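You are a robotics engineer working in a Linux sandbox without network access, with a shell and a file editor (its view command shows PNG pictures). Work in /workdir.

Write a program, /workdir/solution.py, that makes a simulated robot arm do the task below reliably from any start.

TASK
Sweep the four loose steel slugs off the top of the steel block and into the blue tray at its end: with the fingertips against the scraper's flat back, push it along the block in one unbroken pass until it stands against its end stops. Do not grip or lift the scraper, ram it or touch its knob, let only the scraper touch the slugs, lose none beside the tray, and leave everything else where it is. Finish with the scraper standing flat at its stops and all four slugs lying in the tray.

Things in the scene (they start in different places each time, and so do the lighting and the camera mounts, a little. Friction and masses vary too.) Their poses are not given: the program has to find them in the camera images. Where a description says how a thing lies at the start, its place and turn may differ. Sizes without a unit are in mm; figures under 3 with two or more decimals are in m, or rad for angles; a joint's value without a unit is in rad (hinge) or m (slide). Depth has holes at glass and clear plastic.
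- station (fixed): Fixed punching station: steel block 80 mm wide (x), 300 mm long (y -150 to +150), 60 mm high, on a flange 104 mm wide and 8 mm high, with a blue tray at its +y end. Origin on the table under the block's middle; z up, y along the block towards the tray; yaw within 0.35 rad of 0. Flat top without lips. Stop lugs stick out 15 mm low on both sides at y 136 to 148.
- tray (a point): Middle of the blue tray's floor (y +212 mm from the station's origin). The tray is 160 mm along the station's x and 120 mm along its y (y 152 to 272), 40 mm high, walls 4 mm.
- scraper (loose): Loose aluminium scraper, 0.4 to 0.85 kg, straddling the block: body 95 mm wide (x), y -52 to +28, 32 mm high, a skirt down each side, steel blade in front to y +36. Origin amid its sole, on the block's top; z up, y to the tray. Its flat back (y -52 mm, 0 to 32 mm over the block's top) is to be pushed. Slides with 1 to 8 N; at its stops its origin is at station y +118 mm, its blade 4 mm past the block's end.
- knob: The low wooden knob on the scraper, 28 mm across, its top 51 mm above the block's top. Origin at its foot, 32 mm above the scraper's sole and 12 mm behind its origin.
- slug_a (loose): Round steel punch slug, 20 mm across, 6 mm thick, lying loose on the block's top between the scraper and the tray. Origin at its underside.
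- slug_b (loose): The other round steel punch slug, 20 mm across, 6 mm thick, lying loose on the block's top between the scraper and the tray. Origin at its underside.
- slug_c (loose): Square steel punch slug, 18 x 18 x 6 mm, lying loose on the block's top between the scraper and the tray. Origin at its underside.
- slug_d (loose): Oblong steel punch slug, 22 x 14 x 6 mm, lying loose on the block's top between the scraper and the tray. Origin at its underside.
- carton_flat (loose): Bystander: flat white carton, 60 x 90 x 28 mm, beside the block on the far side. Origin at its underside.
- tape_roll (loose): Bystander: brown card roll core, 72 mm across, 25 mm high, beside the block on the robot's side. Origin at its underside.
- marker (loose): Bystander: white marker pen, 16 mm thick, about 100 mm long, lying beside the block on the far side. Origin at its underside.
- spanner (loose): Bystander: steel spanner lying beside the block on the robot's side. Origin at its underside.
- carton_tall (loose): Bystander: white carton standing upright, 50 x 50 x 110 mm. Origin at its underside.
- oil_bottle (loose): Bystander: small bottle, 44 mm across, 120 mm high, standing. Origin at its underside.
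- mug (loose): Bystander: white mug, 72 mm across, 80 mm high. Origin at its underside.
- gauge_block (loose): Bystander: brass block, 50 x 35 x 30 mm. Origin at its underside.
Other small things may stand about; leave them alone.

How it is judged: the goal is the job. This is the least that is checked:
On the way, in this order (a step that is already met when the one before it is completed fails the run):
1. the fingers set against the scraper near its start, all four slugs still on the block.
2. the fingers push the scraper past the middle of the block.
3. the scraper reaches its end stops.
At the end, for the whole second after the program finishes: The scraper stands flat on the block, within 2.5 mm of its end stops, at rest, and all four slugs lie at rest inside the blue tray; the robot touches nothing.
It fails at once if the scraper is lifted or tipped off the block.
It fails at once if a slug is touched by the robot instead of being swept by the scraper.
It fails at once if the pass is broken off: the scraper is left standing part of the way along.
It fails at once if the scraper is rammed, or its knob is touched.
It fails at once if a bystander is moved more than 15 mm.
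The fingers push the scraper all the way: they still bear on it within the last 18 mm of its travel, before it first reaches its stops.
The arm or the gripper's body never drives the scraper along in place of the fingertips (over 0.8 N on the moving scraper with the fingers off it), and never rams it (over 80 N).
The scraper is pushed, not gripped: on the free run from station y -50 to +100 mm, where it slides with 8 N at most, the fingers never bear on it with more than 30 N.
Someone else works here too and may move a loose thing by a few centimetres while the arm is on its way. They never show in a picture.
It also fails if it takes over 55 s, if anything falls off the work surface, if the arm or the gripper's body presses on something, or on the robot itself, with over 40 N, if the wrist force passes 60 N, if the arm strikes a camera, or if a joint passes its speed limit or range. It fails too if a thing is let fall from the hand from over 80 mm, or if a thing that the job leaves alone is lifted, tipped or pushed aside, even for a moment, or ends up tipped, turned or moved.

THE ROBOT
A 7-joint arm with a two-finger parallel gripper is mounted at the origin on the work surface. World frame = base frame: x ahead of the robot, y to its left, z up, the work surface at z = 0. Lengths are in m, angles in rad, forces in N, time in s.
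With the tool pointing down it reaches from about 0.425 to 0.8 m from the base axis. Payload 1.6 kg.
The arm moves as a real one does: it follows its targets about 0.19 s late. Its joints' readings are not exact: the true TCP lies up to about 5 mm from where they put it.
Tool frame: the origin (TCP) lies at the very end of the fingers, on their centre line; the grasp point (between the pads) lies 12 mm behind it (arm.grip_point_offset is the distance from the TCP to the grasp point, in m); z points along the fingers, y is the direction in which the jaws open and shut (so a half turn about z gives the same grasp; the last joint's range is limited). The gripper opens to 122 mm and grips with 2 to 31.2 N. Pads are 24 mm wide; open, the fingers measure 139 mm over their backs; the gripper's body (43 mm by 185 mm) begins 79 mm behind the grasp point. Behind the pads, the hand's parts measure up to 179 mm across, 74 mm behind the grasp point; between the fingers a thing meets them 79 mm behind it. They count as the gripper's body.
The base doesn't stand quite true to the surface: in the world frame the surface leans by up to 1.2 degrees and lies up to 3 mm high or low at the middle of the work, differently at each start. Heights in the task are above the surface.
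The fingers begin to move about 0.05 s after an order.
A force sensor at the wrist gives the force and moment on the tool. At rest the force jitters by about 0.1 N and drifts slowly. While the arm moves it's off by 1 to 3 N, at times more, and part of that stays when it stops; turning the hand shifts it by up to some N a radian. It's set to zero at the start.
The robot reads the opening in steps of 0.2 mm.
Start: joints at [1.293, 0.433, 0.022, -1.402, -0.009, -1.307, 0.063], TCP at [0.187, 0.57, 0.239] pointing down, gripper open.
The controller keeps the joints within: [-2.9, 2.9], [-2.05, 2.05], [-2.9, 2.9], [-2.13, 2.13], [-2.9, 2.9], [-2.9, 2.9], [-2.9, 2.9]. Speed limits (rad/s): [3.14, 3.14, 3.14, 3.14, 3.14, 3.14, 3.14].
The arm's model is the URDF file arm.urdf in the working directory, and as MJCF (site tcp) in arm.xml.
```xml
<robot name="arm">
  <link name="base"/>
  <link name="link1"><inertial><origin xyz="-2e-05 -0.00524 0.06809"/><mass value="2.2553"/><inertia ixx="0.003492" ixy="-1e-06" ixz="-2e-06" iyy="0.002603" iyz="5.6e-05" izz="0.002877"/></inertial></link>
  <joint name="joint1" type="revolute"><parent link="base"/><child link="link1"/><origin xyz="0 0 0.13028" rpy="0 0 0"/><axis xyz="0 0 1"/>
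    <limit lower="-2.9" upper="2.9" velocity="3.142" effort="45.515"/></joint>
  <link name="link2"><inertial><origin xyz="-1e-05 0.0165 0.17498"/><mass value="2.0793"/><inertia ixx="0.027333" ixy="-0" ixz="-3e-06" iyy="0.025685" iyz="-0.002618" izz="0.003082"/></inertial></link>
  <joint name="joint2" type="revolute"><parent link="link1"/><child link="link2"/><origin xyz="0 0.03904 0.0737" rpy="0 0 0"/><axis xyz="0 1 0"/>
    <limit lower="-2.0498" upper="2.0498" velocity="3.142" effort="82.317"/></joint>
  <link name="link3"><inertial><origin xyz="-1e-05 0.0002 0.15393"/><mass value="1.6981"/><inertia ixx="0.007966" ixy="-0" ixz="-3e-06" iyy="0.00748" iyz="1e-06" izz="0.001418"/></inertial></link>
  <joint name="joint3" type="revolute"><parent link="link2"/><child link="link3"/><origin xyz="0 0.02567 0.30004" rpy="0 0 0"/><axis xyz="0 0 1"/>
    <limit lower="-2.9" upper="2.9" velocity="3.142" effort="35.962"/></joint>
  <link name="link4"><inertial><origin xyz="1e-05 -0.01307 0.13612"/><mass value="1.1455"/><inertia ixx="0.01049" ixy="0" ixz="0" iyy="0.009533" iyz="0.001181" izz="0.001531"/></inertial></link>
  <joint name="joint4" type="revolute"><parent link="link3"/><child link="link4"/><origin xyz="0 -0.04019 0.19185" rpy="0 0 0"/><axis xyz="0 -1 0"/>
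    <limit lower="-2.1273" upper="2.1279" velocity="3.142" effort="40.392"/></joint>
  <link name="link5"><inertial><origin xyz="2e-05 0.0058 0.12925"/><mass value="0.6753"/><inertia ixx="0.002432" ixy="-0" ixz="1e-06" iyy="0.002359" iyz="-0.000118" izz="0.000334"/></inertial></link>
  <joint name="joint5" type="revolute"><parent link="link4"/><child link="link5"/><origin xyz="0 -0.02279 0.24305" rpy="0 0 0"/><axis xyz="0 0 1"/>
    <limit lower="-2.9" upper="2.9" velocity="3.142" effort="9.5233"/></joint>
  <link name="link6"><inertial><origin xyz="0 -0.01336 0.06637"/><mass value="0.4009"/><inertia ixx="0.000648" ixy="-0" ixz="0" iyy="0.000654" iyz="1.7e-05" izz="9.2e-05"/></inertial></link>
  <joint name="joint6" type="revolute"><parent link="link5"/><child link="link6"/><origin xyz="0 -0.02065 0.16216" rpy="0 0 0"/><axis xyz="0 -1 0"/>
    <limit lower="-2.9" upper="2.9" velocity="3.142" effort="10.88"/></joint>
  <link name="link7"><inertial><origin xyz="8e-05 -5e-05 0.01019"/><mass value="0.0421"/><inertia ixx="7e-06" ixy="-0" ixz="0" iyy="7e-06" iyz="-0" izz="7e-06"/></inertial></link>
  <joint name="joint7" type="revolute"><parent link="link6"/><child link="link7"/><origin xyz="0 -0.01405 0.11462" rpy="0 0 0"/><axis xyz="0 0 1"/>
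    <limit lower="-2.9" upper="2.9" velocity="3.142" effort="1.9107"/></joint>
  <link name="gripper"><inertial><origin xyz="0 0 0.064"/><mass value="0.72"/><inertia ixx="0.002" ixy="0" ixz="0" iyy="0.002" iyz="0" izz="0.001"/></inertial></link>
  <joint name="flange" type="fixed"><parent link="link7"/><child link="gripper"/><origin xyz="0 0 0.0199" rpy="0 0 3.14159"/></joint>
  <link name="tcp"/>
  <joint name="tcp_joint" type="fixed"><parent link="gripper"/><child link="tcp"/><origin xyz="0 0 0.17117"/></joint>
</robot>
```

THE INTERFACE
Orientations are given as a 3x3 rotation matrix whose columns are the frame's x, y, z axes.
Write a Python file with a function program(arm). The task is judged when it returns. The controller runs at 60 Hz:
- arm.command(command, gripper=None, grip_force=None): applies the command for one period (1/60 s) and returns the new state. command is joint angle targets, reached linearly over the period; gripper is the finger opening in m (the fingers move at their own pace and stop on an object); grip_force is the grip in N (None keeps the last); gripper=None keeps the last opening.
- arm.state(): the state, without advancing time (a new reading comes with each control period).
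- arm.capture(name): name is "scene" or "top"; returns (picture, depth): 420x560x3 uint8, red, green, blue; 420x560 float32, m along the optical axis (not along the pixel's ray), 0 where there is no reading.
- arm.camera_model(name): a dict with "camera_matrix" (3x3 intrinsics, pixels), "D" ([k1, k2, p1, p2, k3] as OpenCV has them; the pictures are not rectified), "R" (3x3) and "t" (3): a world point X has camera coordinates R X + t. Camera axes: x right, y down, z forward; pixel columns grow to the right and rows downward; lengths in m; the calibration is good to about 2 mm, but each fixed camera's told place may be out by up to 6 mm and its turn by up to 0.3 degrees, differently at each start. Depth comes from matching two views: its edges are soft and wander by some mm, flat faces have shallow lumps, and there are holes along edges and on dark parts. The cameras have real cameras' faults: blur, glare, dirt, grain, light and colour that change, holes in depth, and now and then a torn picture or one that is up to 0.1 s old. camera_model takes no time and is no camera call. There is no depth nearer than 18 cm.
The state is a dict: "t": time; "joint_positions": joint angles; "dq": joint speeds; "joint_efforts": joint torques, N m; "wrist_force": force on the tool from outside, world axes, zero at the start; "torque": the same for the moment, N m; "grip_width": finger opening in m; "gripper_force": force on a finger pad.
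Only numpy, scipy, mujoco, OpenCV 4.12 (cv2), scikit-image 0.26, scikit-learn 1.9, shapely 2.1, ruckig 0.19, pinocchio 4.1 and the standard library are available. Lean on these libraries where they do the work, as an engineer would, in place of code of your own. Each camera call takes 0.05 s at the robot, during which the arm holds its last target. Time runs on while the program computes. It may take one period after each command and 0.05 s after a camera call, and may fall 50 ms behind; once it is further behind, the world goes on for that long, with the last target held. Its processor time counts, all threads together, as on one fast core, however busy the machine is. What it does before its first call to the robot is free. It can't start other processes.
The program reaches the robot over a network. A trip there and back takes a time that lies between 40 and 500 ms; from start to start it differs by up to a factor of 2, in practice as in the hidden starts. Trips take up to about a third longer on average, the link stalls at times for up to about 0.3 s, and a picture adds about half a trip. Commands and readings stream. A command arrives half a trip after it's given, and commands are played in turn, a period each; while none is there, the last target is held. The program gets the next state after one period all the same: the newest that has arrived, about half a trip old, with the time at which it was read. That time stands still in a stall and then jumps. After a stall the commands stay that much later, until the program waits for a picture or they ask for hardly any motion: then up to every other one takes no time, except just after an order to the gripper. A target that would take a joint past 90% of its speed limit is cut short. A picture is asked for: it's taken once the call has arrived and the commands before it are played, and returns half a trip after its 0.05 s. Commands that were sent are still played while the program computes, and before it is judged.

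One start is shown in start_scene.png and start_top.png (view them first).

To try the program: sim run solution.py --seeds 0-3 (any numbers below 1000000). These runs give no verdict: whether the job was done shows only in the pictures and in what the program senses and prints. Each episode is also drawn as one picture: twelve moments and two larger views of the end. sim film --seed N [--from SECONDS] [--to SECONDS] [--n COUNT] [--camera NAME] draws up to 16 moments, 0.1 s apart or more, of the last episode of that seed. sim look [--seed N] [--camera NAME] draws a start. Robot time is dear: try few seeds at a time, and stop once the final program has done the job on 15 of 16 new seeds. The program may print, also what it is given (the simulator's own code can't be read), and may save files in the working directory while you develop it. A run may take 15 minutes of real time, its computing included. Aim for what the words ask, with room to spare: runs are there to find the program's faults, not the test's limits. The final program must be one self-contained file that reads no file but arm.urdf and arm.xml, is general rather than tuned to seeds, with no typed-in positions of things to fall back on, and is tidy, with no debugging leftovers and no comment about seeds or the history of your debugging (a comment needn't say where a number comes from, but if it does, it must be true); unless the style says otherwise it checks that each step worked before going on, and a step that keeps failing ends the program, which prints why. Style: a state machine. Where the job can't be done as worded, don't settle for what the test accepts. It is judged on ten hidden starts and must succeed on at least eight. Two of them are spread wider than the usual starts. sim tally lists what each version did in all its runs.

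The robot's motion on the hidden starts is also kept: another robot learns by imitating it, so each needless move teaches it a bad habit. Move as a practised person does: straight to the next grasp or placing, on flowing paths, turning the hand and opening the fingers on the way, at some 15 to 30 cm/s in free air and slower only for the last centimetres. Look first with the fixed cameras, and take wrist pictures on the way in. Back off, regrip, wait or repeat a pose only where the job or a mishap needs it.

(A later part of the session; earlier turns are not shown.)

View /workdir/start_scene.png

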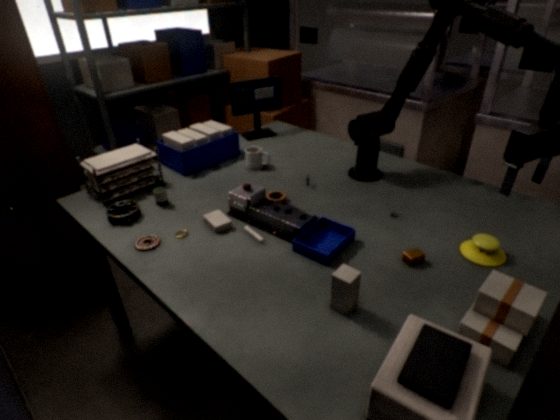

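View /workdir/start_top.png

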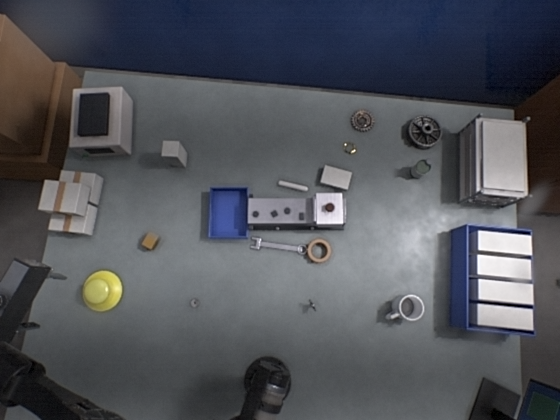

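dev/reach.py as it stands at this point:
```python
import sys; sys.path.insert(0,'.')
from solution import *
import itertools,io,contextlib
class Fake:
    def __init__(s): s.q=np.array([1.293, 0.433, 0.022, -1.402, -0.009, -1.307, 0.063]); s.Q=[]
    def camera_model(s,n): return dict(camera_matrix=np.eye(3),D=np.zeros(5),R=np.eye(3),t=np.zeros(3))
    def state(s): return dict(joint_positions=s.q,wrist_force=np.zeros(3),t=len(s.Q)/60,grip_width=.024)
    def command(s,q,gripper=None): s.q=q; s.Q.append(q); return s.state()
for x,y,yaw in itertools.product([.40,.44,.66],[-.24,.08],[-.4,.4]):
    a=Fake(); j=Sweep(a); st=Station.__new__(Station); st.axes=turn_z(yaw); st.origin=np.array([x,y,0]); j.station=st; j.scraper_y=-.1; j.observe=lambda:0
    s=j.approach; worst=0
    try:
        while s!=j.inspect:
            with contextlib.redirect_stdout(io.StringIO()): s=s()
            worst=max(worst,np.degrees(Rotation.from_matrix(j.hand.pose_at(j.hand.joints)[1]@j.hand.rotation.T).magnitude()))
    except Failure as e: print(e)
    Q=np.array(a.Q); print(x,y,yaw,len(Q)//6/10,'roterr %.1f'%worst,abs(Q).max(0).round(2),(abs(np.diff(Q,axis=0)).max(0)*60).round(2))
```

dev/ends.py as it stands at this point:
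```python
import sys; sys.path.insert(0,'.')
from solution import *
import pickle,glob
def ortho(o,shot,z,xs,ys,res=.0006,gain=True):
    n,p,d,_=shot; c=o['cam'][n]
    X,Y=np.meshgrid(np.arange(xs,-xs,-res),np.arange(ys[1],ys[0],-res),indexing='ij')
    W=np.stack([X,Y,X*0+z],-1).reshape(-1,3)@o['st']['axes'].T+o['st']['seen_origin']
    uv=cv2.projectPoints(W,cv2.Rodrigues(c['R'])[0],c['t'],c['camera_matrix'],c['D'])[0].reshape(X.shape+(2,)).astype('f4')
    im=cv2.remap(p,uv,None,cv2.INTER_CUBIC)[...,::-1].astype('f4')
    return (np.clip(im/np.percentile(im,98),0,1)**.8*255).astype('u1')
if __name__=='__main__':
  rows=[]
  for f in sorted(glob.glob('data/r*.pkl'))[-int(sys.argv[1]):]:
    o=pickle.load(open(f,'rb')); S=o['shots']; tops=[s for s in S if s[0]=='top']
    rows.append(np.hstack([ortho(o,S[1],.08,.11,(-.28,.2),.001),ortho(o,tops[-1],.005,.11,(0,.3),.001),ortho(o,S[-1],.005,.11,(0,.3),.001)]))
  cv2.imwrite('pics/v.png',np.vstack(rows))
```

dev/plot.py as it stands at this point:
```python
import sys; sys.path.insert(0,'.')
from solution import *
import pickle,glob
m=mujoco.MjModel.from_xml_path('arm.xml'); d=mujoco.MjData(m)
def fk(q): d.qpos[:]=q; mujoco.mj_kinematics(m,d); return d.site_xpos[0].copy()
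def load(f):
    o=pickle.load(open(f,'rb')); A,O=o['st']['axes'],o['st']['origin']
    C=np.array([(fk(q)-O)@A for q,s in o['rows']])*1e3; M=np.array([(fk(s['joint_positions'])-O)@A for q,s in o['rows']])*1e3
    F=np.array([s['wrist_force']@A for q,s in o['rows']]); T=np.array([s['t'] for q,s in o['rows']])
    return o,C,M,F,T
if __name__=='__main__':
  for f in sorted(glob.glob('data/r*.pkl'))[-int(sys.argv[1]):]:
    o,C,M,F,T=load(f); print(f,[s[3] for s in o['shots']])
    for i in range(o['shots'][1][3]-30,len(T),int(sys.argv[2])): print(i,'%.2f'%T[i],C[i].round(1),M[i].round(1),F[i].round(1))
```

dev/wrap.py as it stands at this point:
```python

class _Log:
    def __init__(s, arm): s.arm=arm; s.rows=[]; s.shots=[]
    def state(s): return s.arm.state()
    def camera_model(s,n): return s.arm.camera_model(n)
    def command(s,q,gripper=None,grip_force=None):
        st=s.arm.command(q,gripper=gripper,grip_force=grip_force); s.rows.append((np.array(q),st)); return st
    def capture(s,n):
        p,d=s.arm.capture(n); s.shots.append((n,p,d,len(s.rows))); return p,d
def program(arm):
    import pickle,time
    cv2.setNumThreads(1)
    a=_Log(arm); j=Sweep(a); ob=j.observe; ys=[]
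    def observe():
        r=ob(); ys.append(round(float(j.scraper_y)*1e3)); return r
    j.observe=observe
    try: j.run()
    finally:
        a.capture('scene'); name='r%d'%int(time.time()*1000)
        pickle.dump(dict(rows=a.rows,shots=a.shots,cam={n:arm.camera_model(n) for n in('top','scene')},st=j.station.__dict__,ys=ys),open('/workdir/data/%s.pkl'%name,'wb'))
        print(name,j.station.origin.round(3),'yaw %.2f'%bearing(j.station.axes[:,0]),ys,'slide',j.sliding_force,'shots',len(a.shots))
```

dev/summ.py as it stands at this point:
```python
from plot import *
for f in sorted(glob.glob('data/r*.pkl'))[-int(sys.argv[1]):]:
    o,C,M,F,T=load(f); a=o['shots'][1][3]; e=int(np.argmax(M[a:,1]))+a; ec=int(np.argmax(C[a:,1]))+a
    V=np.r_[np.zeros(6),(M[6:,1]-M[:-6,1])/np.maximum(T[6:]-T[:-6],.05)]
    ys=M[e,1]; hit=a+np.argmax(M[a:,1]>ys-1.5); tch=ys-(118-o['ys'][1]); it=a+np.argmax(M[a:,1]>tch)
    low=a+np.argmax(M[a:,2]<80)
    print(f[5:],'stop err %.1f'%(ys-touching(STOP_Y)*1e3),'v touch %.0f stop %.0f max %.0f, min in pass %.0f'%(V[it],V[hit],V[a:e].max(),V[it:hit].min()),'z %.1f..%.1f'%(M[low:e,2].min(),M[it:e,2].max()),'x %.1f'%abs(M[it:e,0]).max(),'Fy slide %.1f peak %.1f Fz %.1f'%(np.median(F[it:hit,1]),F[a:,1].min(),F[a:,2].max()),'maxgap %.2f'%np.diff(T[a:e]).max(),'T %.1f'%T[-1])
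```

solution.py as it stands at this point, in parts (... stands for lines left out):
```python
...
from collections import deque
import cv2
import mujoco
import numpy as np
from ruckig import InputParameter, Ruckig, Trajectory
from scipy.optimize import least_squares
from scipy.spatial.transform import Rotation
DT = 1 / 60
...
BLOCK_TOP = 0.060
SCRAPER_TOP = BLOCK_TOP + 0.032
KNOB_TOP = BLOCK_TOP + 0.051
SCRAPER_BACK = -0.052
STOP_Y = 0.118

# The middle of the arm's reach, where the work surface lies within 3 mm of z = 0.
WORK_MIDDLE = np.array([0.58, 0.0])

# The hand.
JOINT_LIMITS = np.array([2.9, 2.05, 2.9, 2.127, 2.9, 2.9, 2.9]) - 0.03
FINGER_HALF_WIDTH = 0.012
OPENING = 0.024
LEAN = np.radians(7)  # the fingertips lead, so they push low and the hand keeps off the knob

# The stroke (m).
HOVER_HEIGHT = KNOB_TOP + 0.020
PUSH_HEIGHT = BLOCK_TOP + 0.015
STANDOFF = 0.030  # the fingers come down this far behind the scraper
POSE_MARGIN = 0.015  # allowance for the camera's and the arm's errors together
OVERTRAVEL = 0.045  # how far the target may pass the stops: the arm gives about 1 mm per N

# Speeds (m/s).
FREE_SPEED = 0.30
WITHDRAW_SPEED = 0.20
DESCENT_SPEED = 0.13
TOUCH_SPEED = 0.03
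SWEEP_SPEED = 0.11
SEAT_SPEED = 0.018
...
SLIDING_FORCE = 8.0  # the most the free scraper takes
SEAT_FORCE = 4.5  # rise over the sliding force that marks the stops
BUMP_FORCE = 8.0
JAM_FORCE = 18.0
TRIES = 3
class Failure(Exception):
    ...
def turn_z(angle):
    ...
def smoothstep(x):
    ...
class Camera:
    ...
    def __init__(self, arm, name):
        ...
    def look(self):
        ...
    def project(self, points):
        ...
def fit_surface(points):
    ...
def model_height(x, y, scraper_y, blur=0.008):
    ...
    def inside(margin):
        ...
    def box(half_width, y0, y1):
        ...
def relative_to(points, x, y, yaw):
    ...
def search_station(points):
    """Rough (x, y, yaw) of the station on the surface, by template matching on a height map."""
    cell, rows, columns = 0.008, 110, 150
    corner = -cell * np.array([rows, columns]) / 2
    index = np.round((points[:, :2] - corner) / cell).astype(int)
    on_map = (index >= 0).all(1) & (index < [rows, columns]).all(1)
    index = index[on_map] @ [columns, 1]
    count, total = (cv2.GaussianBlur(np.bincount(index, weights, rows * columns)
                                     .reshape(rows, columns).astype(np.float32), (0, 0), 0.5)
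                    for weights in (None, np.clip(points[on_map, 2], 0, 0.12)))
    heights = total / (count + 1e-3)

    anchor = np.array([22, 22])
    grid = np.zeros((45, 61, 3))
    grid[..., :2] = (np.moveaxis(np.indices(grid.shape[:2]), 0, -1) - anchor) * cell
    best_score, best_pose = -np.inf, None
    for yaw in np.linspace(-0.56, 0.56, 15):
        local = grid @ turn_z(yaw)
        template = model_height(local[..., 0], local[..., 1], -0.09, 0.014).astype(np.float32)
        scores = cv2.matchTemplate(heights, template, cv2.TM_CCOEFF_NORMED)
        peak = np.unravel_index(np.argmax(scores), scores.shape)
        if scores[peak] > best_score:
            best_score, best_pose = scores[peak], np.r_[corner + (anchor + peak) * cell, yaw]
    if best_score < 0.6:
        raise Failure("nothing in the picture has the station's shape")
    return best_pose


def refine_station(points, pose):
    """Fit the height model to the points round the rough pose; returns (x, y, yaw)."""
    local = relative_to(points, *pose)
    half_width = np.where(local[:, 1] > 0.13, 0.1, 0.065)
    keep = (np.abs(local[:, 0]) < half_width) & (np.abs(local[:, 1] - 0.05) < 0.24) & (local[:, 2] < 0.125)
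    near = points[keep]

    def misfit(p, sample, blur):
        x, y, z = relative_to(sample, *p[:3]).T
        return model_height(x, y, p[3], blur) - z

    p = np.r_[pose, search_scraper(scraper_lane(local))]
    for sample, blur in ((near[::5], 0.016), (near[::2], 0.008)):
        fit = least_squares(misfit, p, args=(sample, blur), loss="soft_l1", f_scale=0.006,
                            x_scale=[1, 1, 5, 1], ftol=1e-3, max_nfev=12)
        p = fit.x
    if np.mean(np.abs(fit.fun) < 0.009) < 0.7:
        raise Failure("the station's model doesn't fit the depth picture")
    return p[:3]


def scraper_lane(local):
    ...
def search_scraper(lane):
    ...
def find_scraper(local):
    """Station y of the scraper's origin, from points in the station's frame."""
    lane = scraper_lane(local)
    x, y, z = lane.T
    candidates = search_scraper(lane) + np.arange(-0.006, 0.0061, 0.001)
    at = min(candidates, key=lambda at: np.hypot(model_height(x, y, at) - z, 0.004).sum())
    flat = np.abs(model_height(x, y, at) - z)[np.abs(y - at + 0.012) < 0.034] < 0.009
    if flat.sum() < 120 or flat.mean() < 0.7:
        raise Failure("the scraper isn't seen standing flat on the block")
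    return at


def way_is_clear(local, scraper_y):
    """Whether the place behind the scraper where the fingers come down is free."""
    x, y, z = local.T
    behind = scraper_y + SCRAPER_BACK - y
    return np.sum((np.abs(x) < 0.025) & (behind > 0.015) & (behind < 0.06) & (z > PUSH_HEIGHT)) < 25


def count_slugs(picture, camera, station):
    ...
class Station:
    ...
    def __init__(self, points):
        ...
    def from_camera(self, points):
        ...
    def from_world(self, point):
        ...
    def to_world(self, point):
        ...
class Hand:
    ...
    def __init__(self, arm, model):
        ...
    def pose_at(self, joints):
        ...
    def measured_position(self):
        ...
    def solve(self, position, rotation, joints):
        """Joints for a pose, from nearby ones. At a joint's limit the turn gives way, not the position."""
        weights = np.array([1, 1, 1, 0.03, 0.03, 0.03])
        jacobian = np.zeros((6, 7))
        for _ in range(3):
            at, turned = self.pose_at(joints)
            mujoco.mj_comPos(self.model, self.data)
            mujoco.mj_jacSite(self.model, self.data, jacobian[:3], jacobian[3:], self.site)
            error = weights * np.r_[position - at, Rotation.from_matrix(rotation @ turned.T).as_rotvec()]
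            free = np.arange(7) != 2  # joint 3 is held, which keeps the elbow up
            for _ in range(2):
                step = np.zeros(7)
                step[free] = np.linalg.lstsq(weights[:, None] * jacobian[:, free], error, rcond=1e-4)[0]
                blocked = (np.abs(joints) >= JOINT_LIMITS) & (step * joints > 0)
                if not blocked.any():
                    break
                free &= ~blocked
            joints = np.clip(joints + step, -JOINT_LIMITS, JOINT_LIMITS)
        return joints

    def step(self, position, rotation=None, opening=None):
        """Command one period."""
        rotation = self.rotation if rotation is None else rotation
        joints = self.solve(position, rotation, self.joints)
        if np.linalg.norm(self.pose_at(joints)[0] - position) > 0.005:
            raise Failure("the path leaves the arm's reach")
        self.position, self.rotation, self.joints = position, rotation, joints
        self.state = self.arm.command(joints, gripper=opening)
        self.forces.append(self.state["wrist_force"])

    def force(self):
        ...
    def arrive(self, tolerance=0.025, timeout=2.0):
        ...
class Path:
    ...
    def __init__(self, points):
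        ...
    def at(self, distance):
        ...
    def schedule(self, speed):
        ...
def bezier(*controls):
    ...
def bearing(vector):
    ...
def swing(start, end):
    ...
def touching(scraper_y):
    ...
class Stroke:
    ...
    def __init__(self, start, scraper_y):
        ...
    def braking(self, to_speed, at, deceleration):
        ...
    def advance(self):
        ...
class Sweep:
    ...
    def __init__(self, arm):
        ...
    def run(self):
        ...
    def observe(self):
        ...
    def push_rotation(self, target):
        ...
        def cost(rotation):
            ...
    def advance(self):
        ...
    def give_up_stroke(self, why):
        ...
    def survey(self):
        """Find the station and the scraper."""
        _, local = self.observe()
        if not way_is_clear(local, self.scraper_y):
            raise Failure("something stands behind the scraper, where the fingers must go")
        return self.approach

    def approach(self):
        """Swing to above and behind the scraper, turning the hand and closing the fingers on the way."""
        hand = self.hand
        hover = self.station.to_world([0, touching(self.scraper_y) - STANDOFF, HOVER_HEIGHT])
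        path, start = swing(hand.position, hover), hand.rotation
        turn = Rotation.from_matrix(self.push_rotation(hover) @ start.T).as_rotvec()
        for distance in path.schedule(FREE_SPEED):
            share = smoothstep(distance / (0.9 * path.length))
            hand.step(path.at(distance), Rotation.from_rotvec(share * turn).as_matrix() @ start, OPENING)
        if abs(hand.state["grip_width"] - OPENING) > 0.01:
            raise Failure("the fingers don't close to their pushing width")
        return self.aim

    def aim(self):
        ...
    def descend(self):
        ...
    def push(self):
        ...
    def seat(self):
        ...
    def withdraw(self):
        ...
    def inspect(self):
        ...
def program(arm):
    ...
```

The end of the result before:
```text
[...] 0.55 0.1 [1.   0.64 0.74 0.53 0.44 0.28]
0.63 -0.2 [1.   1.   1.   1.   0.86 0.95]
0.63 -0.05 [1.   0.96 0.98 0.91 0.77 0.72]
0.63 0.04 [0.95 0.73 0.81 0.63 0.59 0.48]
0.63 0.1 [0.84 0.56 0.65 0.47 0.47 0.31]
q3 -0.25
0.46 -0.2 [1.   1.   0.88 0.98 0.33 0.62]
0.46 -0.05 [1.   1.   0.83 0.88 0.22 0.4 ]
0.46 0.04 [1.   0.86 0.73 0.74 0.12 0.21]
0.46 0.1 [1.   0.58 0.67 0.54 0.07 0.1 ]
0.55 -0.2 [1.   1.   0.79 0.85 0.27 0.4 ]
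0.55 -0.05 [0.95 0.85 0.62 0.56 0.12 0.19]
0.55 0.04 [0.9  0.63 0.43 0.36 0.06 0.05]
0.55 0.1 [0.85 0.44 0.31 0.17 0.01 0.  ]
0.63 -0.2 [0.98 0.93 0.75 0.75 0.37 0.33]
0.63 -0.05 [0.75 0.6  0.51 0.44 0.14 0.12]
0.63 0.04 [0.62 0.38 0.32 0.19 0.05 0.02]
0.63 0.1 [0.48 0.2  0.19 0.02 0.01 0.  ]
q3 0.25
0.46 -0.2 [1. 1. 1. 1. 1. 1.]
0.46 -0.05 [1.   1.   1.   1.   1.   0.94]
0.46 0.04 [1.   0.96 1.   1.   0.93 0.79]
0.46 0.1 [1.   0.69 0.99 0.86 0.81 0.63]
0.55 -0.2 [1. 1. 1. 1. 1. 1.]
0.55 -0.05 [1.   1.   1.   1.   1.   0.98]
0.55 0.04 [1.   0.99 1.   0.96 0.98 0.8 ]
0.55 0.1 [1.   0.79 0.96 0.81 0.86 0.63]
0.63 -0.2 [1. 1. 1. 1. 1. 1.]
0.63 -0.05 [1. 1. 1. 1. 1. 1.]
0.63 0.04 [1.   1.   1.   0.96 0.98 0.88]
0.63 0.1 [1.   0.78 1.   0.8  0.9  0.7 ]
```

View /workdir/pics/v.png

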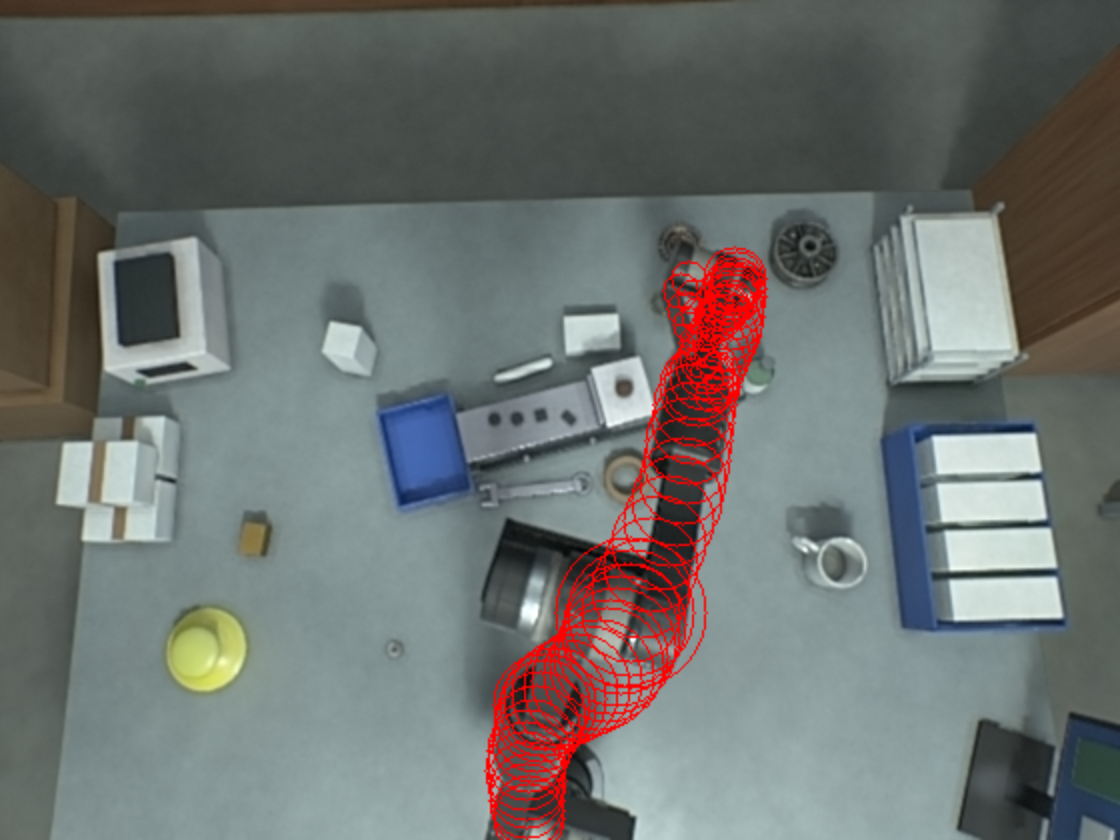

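```bash
cd /workdir; python3 - <<'E'
s=open('solution.py').read()
def rep(a,b):
    global s
    assert s.count(a)==1,a
    s=s.replace(a,b)
rep('''
# The stroke (m).''','''ELBOW_SWING = 0.3  # joint 3: takes the forearm out of the top camera's view of the scraper

# The stroke (m).''')
rep("# joint 3 is held, which keeps the elbow up","# joint 3 stays as given: it sets the elbow's swing")
rep('''opening=None):
        """Command one period."""
        rotation = self.rotation if rotation is None else rotation
        joints = self.solve(position, rotation, self.joints)
''','''elbow=None, opening=None):
        """Command one period; whatever isn't given stays as it is."""
        rotation = self.rotation if rotation is None else rotation
        joints = self.joints.copy()
        if elbow is not None:
            joints[2] = elbow
        joints = self.solve(position, rotation, joints)
''')
rep("path, start = swing(hand.position, hover), hand.rotation","path, start, elbow = swing(hand.position, hover), hand.rotation, hand.joints[2]")
rep("hand.step(path.at(distance), Rotation.from_rotvec(share * turn).as_matrix() @ start, OPENING)",
"""hand.step(path.at(distance), Rotation.from_rotvec(share * turn).as_matrix() @ start,
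                      elbow + share * (ELBOW_SWING - elbow), OPENING)""")
open('solution.py','w').write(s)
E
python3 dev/reach.py
cat > dev/burst.py <<'E'
import pickle
def program(arm):
    pickle.dump(dict(shots=[arm.capture('top') for _ in range(80)],cam=arm.camera_model('top')),open('/workdir/data/burst.pkl','wb'))
E
sim run dev/burst.py --seeds 8
cat > dev/b2.py <<'E'
import sys; sys.path.insert(0,'.')
from solution import *
import pickle
o=pickle.load(open('data/burst.pkl','rb'))
class A:
    def camera_model(s,n): return o['cam']
    def capture(s,n): return s.cur
a=A(); c=Camera(a,'top'); md=np.median([d for p,d in o['shots']],0); mp=np.median([p for p,d in o['shots']],0); R=[]
for i,a.cur in enumerate(o['shots']):
    p,P=c.look(); st=Station(P); R.append(np.r_[st.origin*1e3,np.degrees(bearing(st.axes[:,0])),find_scraper(st.from_camera(P))*1e3, np.mean(abs(a.cur[1]-md)>.02)*100,abs(p-mp).mean((1,2)).max()])
R=np.array(R); np.set_printoptions(suppress=True,precision=2); print(np.median(R,0),R.min(0),R.max(0),sep='\n'); print(np.sort(R[:,-1])[-8:],np.sort(R[:,-2])[-8:])
E
python3 dev/b2.py
```

```text
0.4 -0.24 -0.4 12.7 roterr 0.0 [1.29 0.46 0.3  2.03 0.06 1.31 2.02] [0.65 0.21 0.11 0.2  0.06 0.43 0.53]
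0.4 -0.24 0.4 12.7 roterr 3.5 [1.29 0.66 0.3  2.1  0.13 1.41 2.55] [0.59 0.21 0.11 0.4  0.08 0.49 0.78]
0.4 0.08 -0.4 11.3 roterr 19.0 [1.29 0.43 0.3  2.1  0.15 1.31 1.54] [0.87 0.58 0.17 0.43 0.19 0.39 0.81]
0.4 0.08 0.4 11.3 roterr 6.5 [1.29 0.43 0.3  2.1  0.1  1.31 2.12] [0.73 0.4  0.17 0.31 0.06 0.4  1.01]
0.44 -0.24 -0.4 12.7 roterr 0.0 [1.29 0.5  0.3  1.94 0.04 1.31 1.96] [0.64 0.2  0.11 0.19 0.07 0.41 0.52]
0.44 -0.24 0.4 12.7 roterr 0.0 [1.29 0.71 0.3  2.05 0.14 1.44 2.52] [0.57 0.17 0.11 0.39 0.07 0.47 0.76]
0.44 0.08 -0.4 11.3 roterr 11.0 [1.29 0.43 0.3  2.1  0.13 1.31 1.5 ] [0.83 0.48 0.17 0.42 0.17 0.47 0.76]
0.44 0.08 0.4 11.4 roterr 0.0 [1.29 0.45 0.3  2.09 0.07 1.31 2.09] [0.7  0.21 0.16 0.27 0.07 0.45 0.98]
0.66 -0.24 -0.4 12.8 roterr 0.0 [1.29 0.77 0.3  1.4  0.09 1.38 1.7 ] [0.55 0.16 0.11 0.15 0.05 0.3  0.47]
the path leaves the arm's reach
0.66 -0.24 0.4 4.2 roterr 0.0 [1.29 1.21 0.3  1.4  0.2  2.   2.28] [1.47 3.38 0.11 8.07 0.76 4.4  0.86]
0.66 0.08 -0.4 11.5 roterr 0.0 [1.29 0.72 0.3  1.7  0.12 1.31 1.28] [0.66 0.26 0.16 0.22 0.09 0.31 0.5 ]
0.66 0.08 0.4 11.8 roterr 0.0 [1.29 0.84 0.3  1.5  0.12 1.48 2.  ] [0.56 0.18 0.14 0.25 0.06 0.37 0.81]
seed 8: stopped at 18.15 s: the program stopped with an error, or used up its computing time (18.15 s)
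  peaks (forces smoothed over 0.04 s; joint_speed as a share of its limit): {'wrist_N': 1.28, 'joint_speed': 0.01}
  printed:
    Traceback (most recent call last):
      File "/workdir/dev/burst.py", line 3, in program
        pickle.dump(dict(shots=[arm.capture('top') for _ in range(80)],cam=arm.camera_model('top')),open('/workdir/data/burst.pkl','wb'))
        ~~~~~~~~~~~^^^^^^^^^^^^^^^^^^^^^^^^^^^^^^^^^^^^^^^^^^^^^^^^^^^^^^^^^^^^^^^^^^^^^^^^^^^^^^^^^^^^^^^^^^^^^^^^^^^^^^^^^^^^^^^^^^^^^^
    OSError: [Errno 27] File too large
1 run
Traceback (most recent call last):
  File "/workdir/dev/b2.py", line 4, in <module>
    o=pickle.load(open('data/burst.pkl','rb'))
_pickle.UnpicklingError: pickle data was truncated
```

```bash
cd /workdir; python3 - <<'E'
s=open('solution.py').read()
s=s.replace("ELBOW_SWING = 0.3 ","ELBOW_SWING = 0.25 ")
s=s.replace('''        if np.linalg.norm(self.pose_at(joints)[0] - position) > 0.005:
''','''        missed = np.linalg.norm(self.pose_at(joints)[0] - position) > 0.005
        if missed or np.abs(joints - self.joints).max() > MAX_JOINT_SPEED * DT:
''')
s=s.replace("FINGER_HALF_WIDTH = 0.012","MAX_JOINT_SPEED = 2.5\nFINGER_HALF_WIDTH = 0.012")
open('solution.py','w').write(s)
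E
cat > dev/b2.py <<'E'
import sys; sys.path.insert(0,'.')
from solution import *
import pickle,glob
u=pickle._Unpickler(open('data/burst.pkl','rb'))
try: u.load()
except Exception as e: pass
arr=[v for v in u.memo.values() if isinstance(v,np.ndarray) and v.shape[:2]==(420,560)]
shots=list(zip([a for a in arr if a.ndim==3],[a for a in arr if a.ndim==2])); print(len(shots))
md=np.median([d for p,d in shots],0); mp=np.median([p for p,d in shots],0)
np.set_printoptions(suppress=True,precision=2)
print(np.array([np.mean((abs(d-md)>.02)&(d>0))*100 for p,d in shots]))
e=np.array([abs(p-mp).mean((1,2)).max() for p,d in shots]); print(e); print(np.array([(d==0).mean()*100 for p,d in shots]))
E
python3 dev/b2.py; rm data/burst.pkl
cat solution.py dev/wrap.py > dev/logged.py
# fault injection: the survey reports the scraper 30 mm off, as if it were moved during the approach
for sg in + -; do sed "s/r=ob(); ys.append/r=ob(); j.scraper_y+=(${sg}0.03 if not ys else 0); ys.append/" dev/logged.py > dev/moved$sg.py; done
sim run dev/moved+.py --seeds 9; sim run dev/moved-.py --seeds 10; python3 dev/summ.py 2; python3 dev/ends.py 2
```

View /workdir/pics/v.png

```text
40
[1.69 1.76 1.8  1.72 1.75 1.84 1.59 1.55 1.52 1.72 1.64 1.6  1.56 1.68
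 1.65 1.54 1.71 1.58 1.64 1.56 1.53 1.78 1.87 1.71 1.6  1.72 1.56 1.66
 1.7  1.66 1.81 1.65 1.74 1.87 1.63 1.76 1.68 1.68 1.91 1.53]
[ 9.37  9.42  6.09 11.61  9.23 13.34  7.88  6.69  5.64  6.25  7.36  8.94
  7.84  7.75  6.34  5.71  8.15  9.99 11.45  7.5   7.93  5.89  8.5  14.37
  9.98 13.04  7.24  6.2   9.5  13.35 10.45 13.61  6.54  5.7   7.89  7.32
  8.81  9.64  8.89  6.14]
[6.47 6.1  6.37 6.26 6.08 6.13 6.61 6.52 6.72 6.71 6.36 6.28 6.43 6.71
 6.78 6.75 6.4  5.96 6.63 6.43 6.68 6.41 5.98 6.8  6.36 6.17 6.44 6.68
 6.17 6.61 6.11 6.66 6.25 6.26 6.73 6.29 6.44 6.24 5.98 6.61]
seed 9: ran (1.74 s)
  peaks (forces smoothed over 0.04 s; joint_speed as a share of its limit): {'wrist_N': 0.42, 'joint_speed': 0.01}
  printed:
    Stopped in SURVEY: something stands behind the scraper, where the fingers must go.
    r1799225032429 [ 0.618 -0.048 -0.001] yaw 0.19 [-51] slide None shots 2
1 run
seed 10: ran (12.06 s)
  peaks (forces smoothed over 0.04 s; joint_speed as a share of its limit): {'wrist_N': 8.9, 'joint_speed': 0.22}
  printed:
    The scraper is at its stops; 4 of 4 slugs can be made out in the tray.
    r1799225064323 [ 0.488 -0.006  0.002] yaw -0.25 [-133, -104, 117] slide 1.9551430757716228 shots 4
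seed 10 drawn, picture: /workdir/pics/film_14_10.png
1 run
Traceback (most recent call last):
  File "/workdir/dev/summ.py", line 3, in <module>
    o,C,M,F,T=load(f); a=o['shots'][1][3]; e=int(np.argmax(M[a:,1]))+a; ec=int(np.argmax(C[a:,1]))+a
                                                           ~^^^^^^
IndexError: too many indices for array: array is 1-dimensional, but 2 were indexed
```

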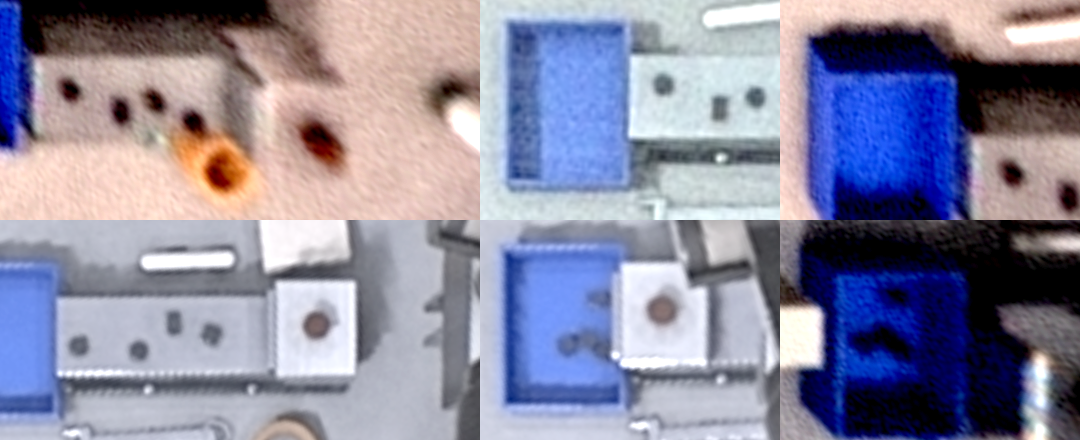

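```bash
cd /workdir; sed "s/    j.observe=observe/    j.observe=observe; ap=j.approach\n    def approach():\n        j.scraper_y+=0.03; return ap()\n    j.approach=approach/" dev/logged.py > dev/moved+.py; sim run dev/moved+.py --seeds 9; python3 dev/summ.py 2
cat > dev/marg.py <<'E'
import sys; sys.path.insert(0,'.')
import solution as S
from solution import *
import pickle,glob
src=open('solution.py').read()
src=src.replace("    if best_score <","    L.append(round(float(best_score),2))\n    if best_score <").replace("    if np.mean(np.abs(fit.fun)","    L.append(round(float(np.mean(np.abs(fit.fun) < 0.009)),2))\n    if np.mean(np.abs(fit.fun)").replace("    if flat.sum()","    L.append((int(flat.sum()),round(float(flat.mean()),2)))\n    if flat.sum()").replace("return np.sum((np.abs(x) < 0.025)","return int(np.sum((np.abs(x) < 0.025)").replace("PUSH_HEIGHT)) < 25","PUSH_HEIGHT)))")
G={'L':[]}; exec(src,G)
for f in sorted(glob.glob('data/r*.pkl'))[-int(sys.argv[1]):]:
    o=pickle.load(open(f,'rb')); G['L'].clear()
    class A:
        def camera_model(s,n): return o['cam'][n]
        def capture(s,n): return s.cur
    a=A(); c=Camera(a,'top'); st=None
    for n,p,d,_ in o['shots']:
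        if n!='top': continue
        a.cur=p,d; P=c.look()[1]; first=st is None; st=st or G['Station'](P); y=G['find_scraper'](st.from_camera(P))
        if first: G['L'].append(('clear',G['way_is_clear'](st.from_camera(P),y)))
    print(f[5:],'%.1f'%((st.seen_origin-st.origin)[2]/.85*1e3),G['L'])
E
python3 dev/marg.py 20; sim film --seed 9 --from 3.8 --to 11.5 --n 12
```

```text
seed 9: ran (12.02 s)
  peaks (forces smoothed over 0.04 s; joint_speed as a share of its limit): {'wrist_N': 7.61, 'joint_speed': 0.23}
  printed:
    The scraper is at its stops; 4 of 4 slugs can be made out in the tray.
    r1799225108918 [ 0.618 -0.048 -0.001] yaw 0.19 [-81, -81, 119] slide -0.02775909077765086 shots 4
seed 9 drawn, picture: /workdir/pics/film_15_9.png
1 run
r1799225064323.pkl stop err 0.8 v touch 29 stop 18 max 114, min in pass 0 z 72.8..77.0 x 2.7 Fy slide -1.3 peak -9.1 Fz 3.3 maxgap 0.02 T 10.4
r1799225108918.pkl stop err -2.4 v touch -37 stop 19 max 110, min in pass -88 z 69.4..133.8 x 1.1 Fy slide -0.4 peak -7.8 Fz 1.2 maxgap 0.02 T 10.2
r17992246806.pkl -9.7 [0.95, 0.82, (454, 0.93), ('clear', 0), (460, 0.97), (343, 0.97)]
r17992246809.pkl 5.4 [0.96, 0.87, (513, 0.97), ('clear', 0), (518, 0.98), (494, 0.97)]
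r1799224850460.pkl 2.9 [0.95, 0.83, (521, 0.98), ('clear', 0), (504, 0.95), (482, 0.96)]
r1799224854256.pkl 2.9 [0.96, 0.86, (490, 0.96), ('clear', 0), (444, 0.91), (454, 0.93)]
r1799224855070.pkl -4.4 [0.95, 0.84, (453, 0.94), ('clear', 0), (428, 0.91), (422, 0.89)]
r1799224855804.pkl -3.4 [0.92, 0.85, (480, 0.97), ('clear', 0), (352, 0.96), (457, 0.95)]
r1799224879598.pkl -0.7 [0.95, 0.81, (467, 0.93), ('clear', 0), (471, 0.95), (487, 0.97)]
r1799224882470.pkl 2.0 [0.95, 0.8, (463, 0.95), ('clear', 0), (461, 0.93), (362, 0.95)]
r1799225032429.pkl -3.4 [0.95, 0.81, (457, 0.94), ('clear', 0)]
r1799225064323.pkl 0.5 [0.95, 0.84, (488, 0.94), ('clear', 0), (450, 0.99), (420, 0.95)]
r1799225108918.pkl -3.4 [0.95, 0.81, (457, 0.94), ('clear', 0), (420, 0.93), (466, 0.96)]
picture: /workdir/pics/part_0_9.png
```

View /workdir/pics/part_0_9.png

```bash
cd /workdir; python3 dev/plot.py 1 5 | head -45; cat solution.py | sed -n 1,60p
```

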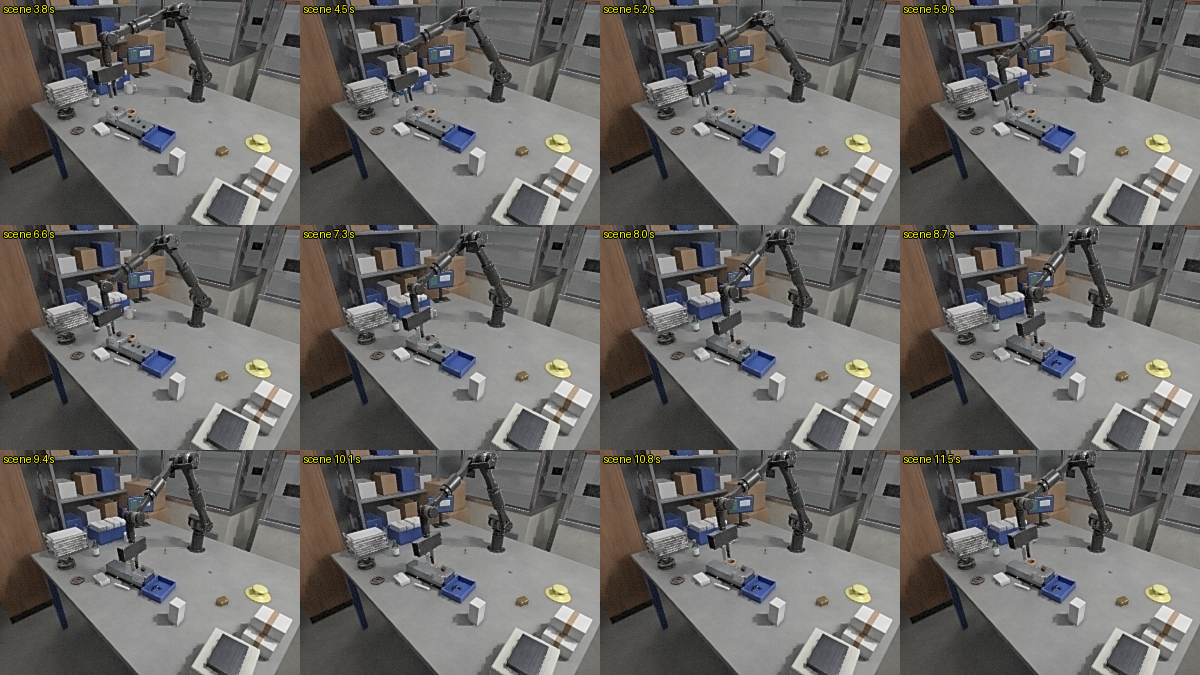

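```text
data/r1799225108918.pkl [0, 239, 590, 590]
209 3.67 [  15.4 -104.7  165.4] [ 37.1 -34.6 209.9] [-1.1  0.4 -0.1]
214 3.75 [   9.7 -120.3  153.5] [ 32.2 -60.2 202.4] [-2.2 -0.2 -1.6]
219 3.83 [   5.3 -131.7  143.6] [ 25.7 -85.3 192.7] [-1.2 -0.7  0.1]
224 3.92 [   2.3 -139.3  136.5] [  19.4 -105.1  180.9] [-1.  -1.4  0.2]
229 4.00 [   0.6 -143.4  132.5] [  13.6 -121.4  169.2] [ 0.9  0.6 -0.6]
234 4.08 [ 1.000e-01 -1.448e+02  1.311e+02] [   7.4 -134.6  157.5] [ 0.1 -0.1 -1. ]
239 4.39 [  -0. -145.  131.] [   1.1 -144.4  133.8] [-0.2  0.1 -0.2]
244 4.47 [  -0.  -147.1  130.2] [   1.1 -144.   132.6] [ 0.1  0.9 -0.4]
249 4.56 [   0.  -151.5  127.9] [   1.1 -143.9  131.9] [-0.1  0.5  0.2]
254 4.64 [   0.  -157.6  123. ] [   1.  -144.   131.5] [0.2 0.6 0.1]
259 4.72 [   0.  -163.8  114.8] [   0.4 -145.   129.9] [ 0.5 -0.2  0.2]
264 4.81 [   0.  -168.5  105.1] [  -0.9 -147.1  126.6] [-0.1  0.3 -0.1]
269 4.89 [   0.  -171.3   95.3] [  -0.4 -151.5  122.3] [0.3 1.5 0.9]
274 4.97 [  -0.  -172.3   86.6] [   0.3 -157.4  116.4] [-0.2 -0.4 -0.1]
279 5.06 [  -0.  -171.2   79.3] [-1.000e-01 -1.637e+02  1.082e+02] [ 0.3  0.6 -0.3]
284 5.14 [   0.  -167.    75.5] [  -0.2 -170.7  100.2] [-0.1  0.2 -0.2]
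289 5.22 [  -0.  -162.5   75. ] [  -0.2 -176.5   93. ] [ 0.6 -0.8 -0.3]
294 5.31 [   0.  -159.4   75. ] [   0.8 -172.9   85.3] [ 1.4 -0.2 -2.7]
299 5.39 [   0.  -156.9   75. ] [  -0.  -169.9   79.7] [ 0.8  0.4 -0.3]
304 5.47 [   0.  -154.4   75. ] [  -0.7 -167.7   76.8] [-0.4 -0.3  0.1]
309 5.56 [   0.  -151.9   75. ] [  -0.8 -162.9   73.8] [ 0.1  0.2 -0.5]
314 5.64 [   0.  -149.4   75. ] [  -0.6 -159.2   71.8] [-0.3  0.2 -0.1]
319 5.72 [   0.  -146.9   75. ] [  -0.9 -156.1   69.8] [ 0.2 -1.4 -0.2]
324 5.81 [   0.  -144.4   75. ] [  -0.9 -153.    69.8] [-0.2  0.3 -0.4]
329 5.89 [  -0.  -141.9   75. ] [  -0.3 -150.4   71.3] [ 0.1 -0.1 -0.7]
334 5.97 [   0.  -139.4   75. ] [  -0.5 -149.3   72.5] [ 0.4 -0.4 -0.9]
339 6.06 [   0.  -136.9   75. ] [  -0.9 -147.9   73.5] [ 0.4 -0.6 -1. ]
344 6.14 [   0.  -134.4   75. ] [  -0.8 -144.9   74.2] [ 0.4 -0.6 -1. ]
349 6.22 [   0.  -131.9   75. ] [  -0.4 -141.7   74.6] [ 0.1  0.  -0.5]
354 6.31 [   0.  -129.3   75. ] [  -0.2 -138.9   74.9] [-0.1 -0.1 -0.4]
359 6.39 [  -0.  -124.6   75. ] [-1.000e-01 -1.362e+02  7.500e+01] [-0.8 -0.3 -1.4]
364 6.47 [   0.  -117.1   75. ] [-1.000e-01 -1.335e+02  7.510e+01] [ 0.6 -0.5 -0.9]
369 6.56 [   0.  -107.9   75. ] [-1.000e-01 -1.307e+02  7.510e+01] [ 0.6  0.2 -0.9]
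374 6.64 [  0.  -98.7  75. ] [  -0.2 -126.8   75.1] [-0.1  0.3 -0.7]
379 6.72 [ -0.  -89.6  75. ] [  -0.2 -120.5   75.1] [-0.3 -1.6 -0.4]
384 6.81 [ -0.  -80.4  75. ] [  -0.  -112.    75.1] [-0.1 -0.3 -0.5]
389 6.89 [ -0.  -71.2  75. ] [   0.2 -102.9   75.1] [ 0.2 -0.3 -1.3]
394 6.97 [ -0.  -62.1  75. ] [  0.2 -93.9  75.2] [-0.8 -0.1 -0.3]
399 7.06 [  0.  -52.9  75. ] [  0.3 -84.8  75.2] [ 0.3 -0.8 -0.8]
404 7.14 [ -0.  -43.7  75. ] [  0.3 -75.7  75.2] [ 0.1 -1.  -1.1]
409 7.22 [  0.  -34.6  75. ] [  0.3 -66.7  75.2] [ 0.5 -0.5 -1.2]
414 7.31 [ -0.  -25.4  75. ] [  0.2 -57.6  75.2] [-0.9 -1.5 -1. ]
419 7.39 [ -0.  -16.2  75. ] [  0.2 -48.5  75.2] [-1.1 -1.1  0.4]
424 7.47 [ 0.  -7.1 75. ] [  0.2 -39.4  75.3] [-1.7 -0.6 -0.8]
"""Sweep the slugs into the tray by pushing the scraper along the block to its end stops.

States: SURVEY -> APPROACH -> AIM -> DESCEND -> PUSH -> SEAT -> WITHDRAW -> INSPECT.
DESCEND, PUSH and SEAT are one unbroken stroke. The top camera's depth gives the poses;
the wrist force tells when the stops are reached.
"""
from collections import deque

import cv2
import mujoco
import numpy as np
from ruckig import InputParameter, Ruckig, Trajectory
from scipy.optimize import least_squares
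from scipy.spatial.transform import Rotation

DT = 1 / 60

# Station and scraper, in the station's frame (m).
BLOCK_TOP = 0.060
SCRAPER_TOP = BLOCK_TOP + 0.032
KNOB_TOP = BLOCK_TOP + 0.051
SCRAPER_BACK = -0.052
STOP_Y = 0.118

# The middle of the arm's reach, where the work surface lies within 3 mm of z = 0.
WORK_MIDDLE = np.array([0.58, 0.0])

# The hand.
JOINT_LIMITS = np.array([2.9, 2.05, 2.9, 2.127, 2.9, 2.9, 2.9]) - 0.03
MAX_JOINT_SPEED = 2.5
FINGER_HALF_WIDTH = 0.012
OPENING = 0.024
LEAN = np.radians(7)  # the fingertips lead, so they push low and the hand keeps off the knob
ELBOW_SWING = 0.25  # joint 3: takes the forearm out of the top camera's view of the scraper

# The stroke (m).
HOVER_HEIGHT = KNOB_TOP + 0.020
PUSH_HEIGHT = BLOCK_TOP + 0.015
STANDOFF = 0.030  # the fingers come down this far behind the scraper
POSE_MARGIN = 0.015  # allowance for the camera's and the arm's errors together
OVERTRAVEL = 0.045  # how far the target may pass the stops: the arm gives about 1 mm per N

# Speeds (m/s).
FREE_SPEED = 0.30
WITHDRAW_SPEED = 0.20
DESCENT_SPEED = 0.13
TOUCH_SPEED = 0.03
SWEEP_SPEED = 0.11
SEAT_SPEED = 0.018

# Forces (N).
SLIDING_FORCE = 8.0  # the most the free scraper takes
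SEAT_FORCE = 4.5  # rise over the sliding force that marks the stops
BUMP_FORCE = 8.0
JAM_FORCE = 18.0

TRIES = 3


class Failure(Exception):
```

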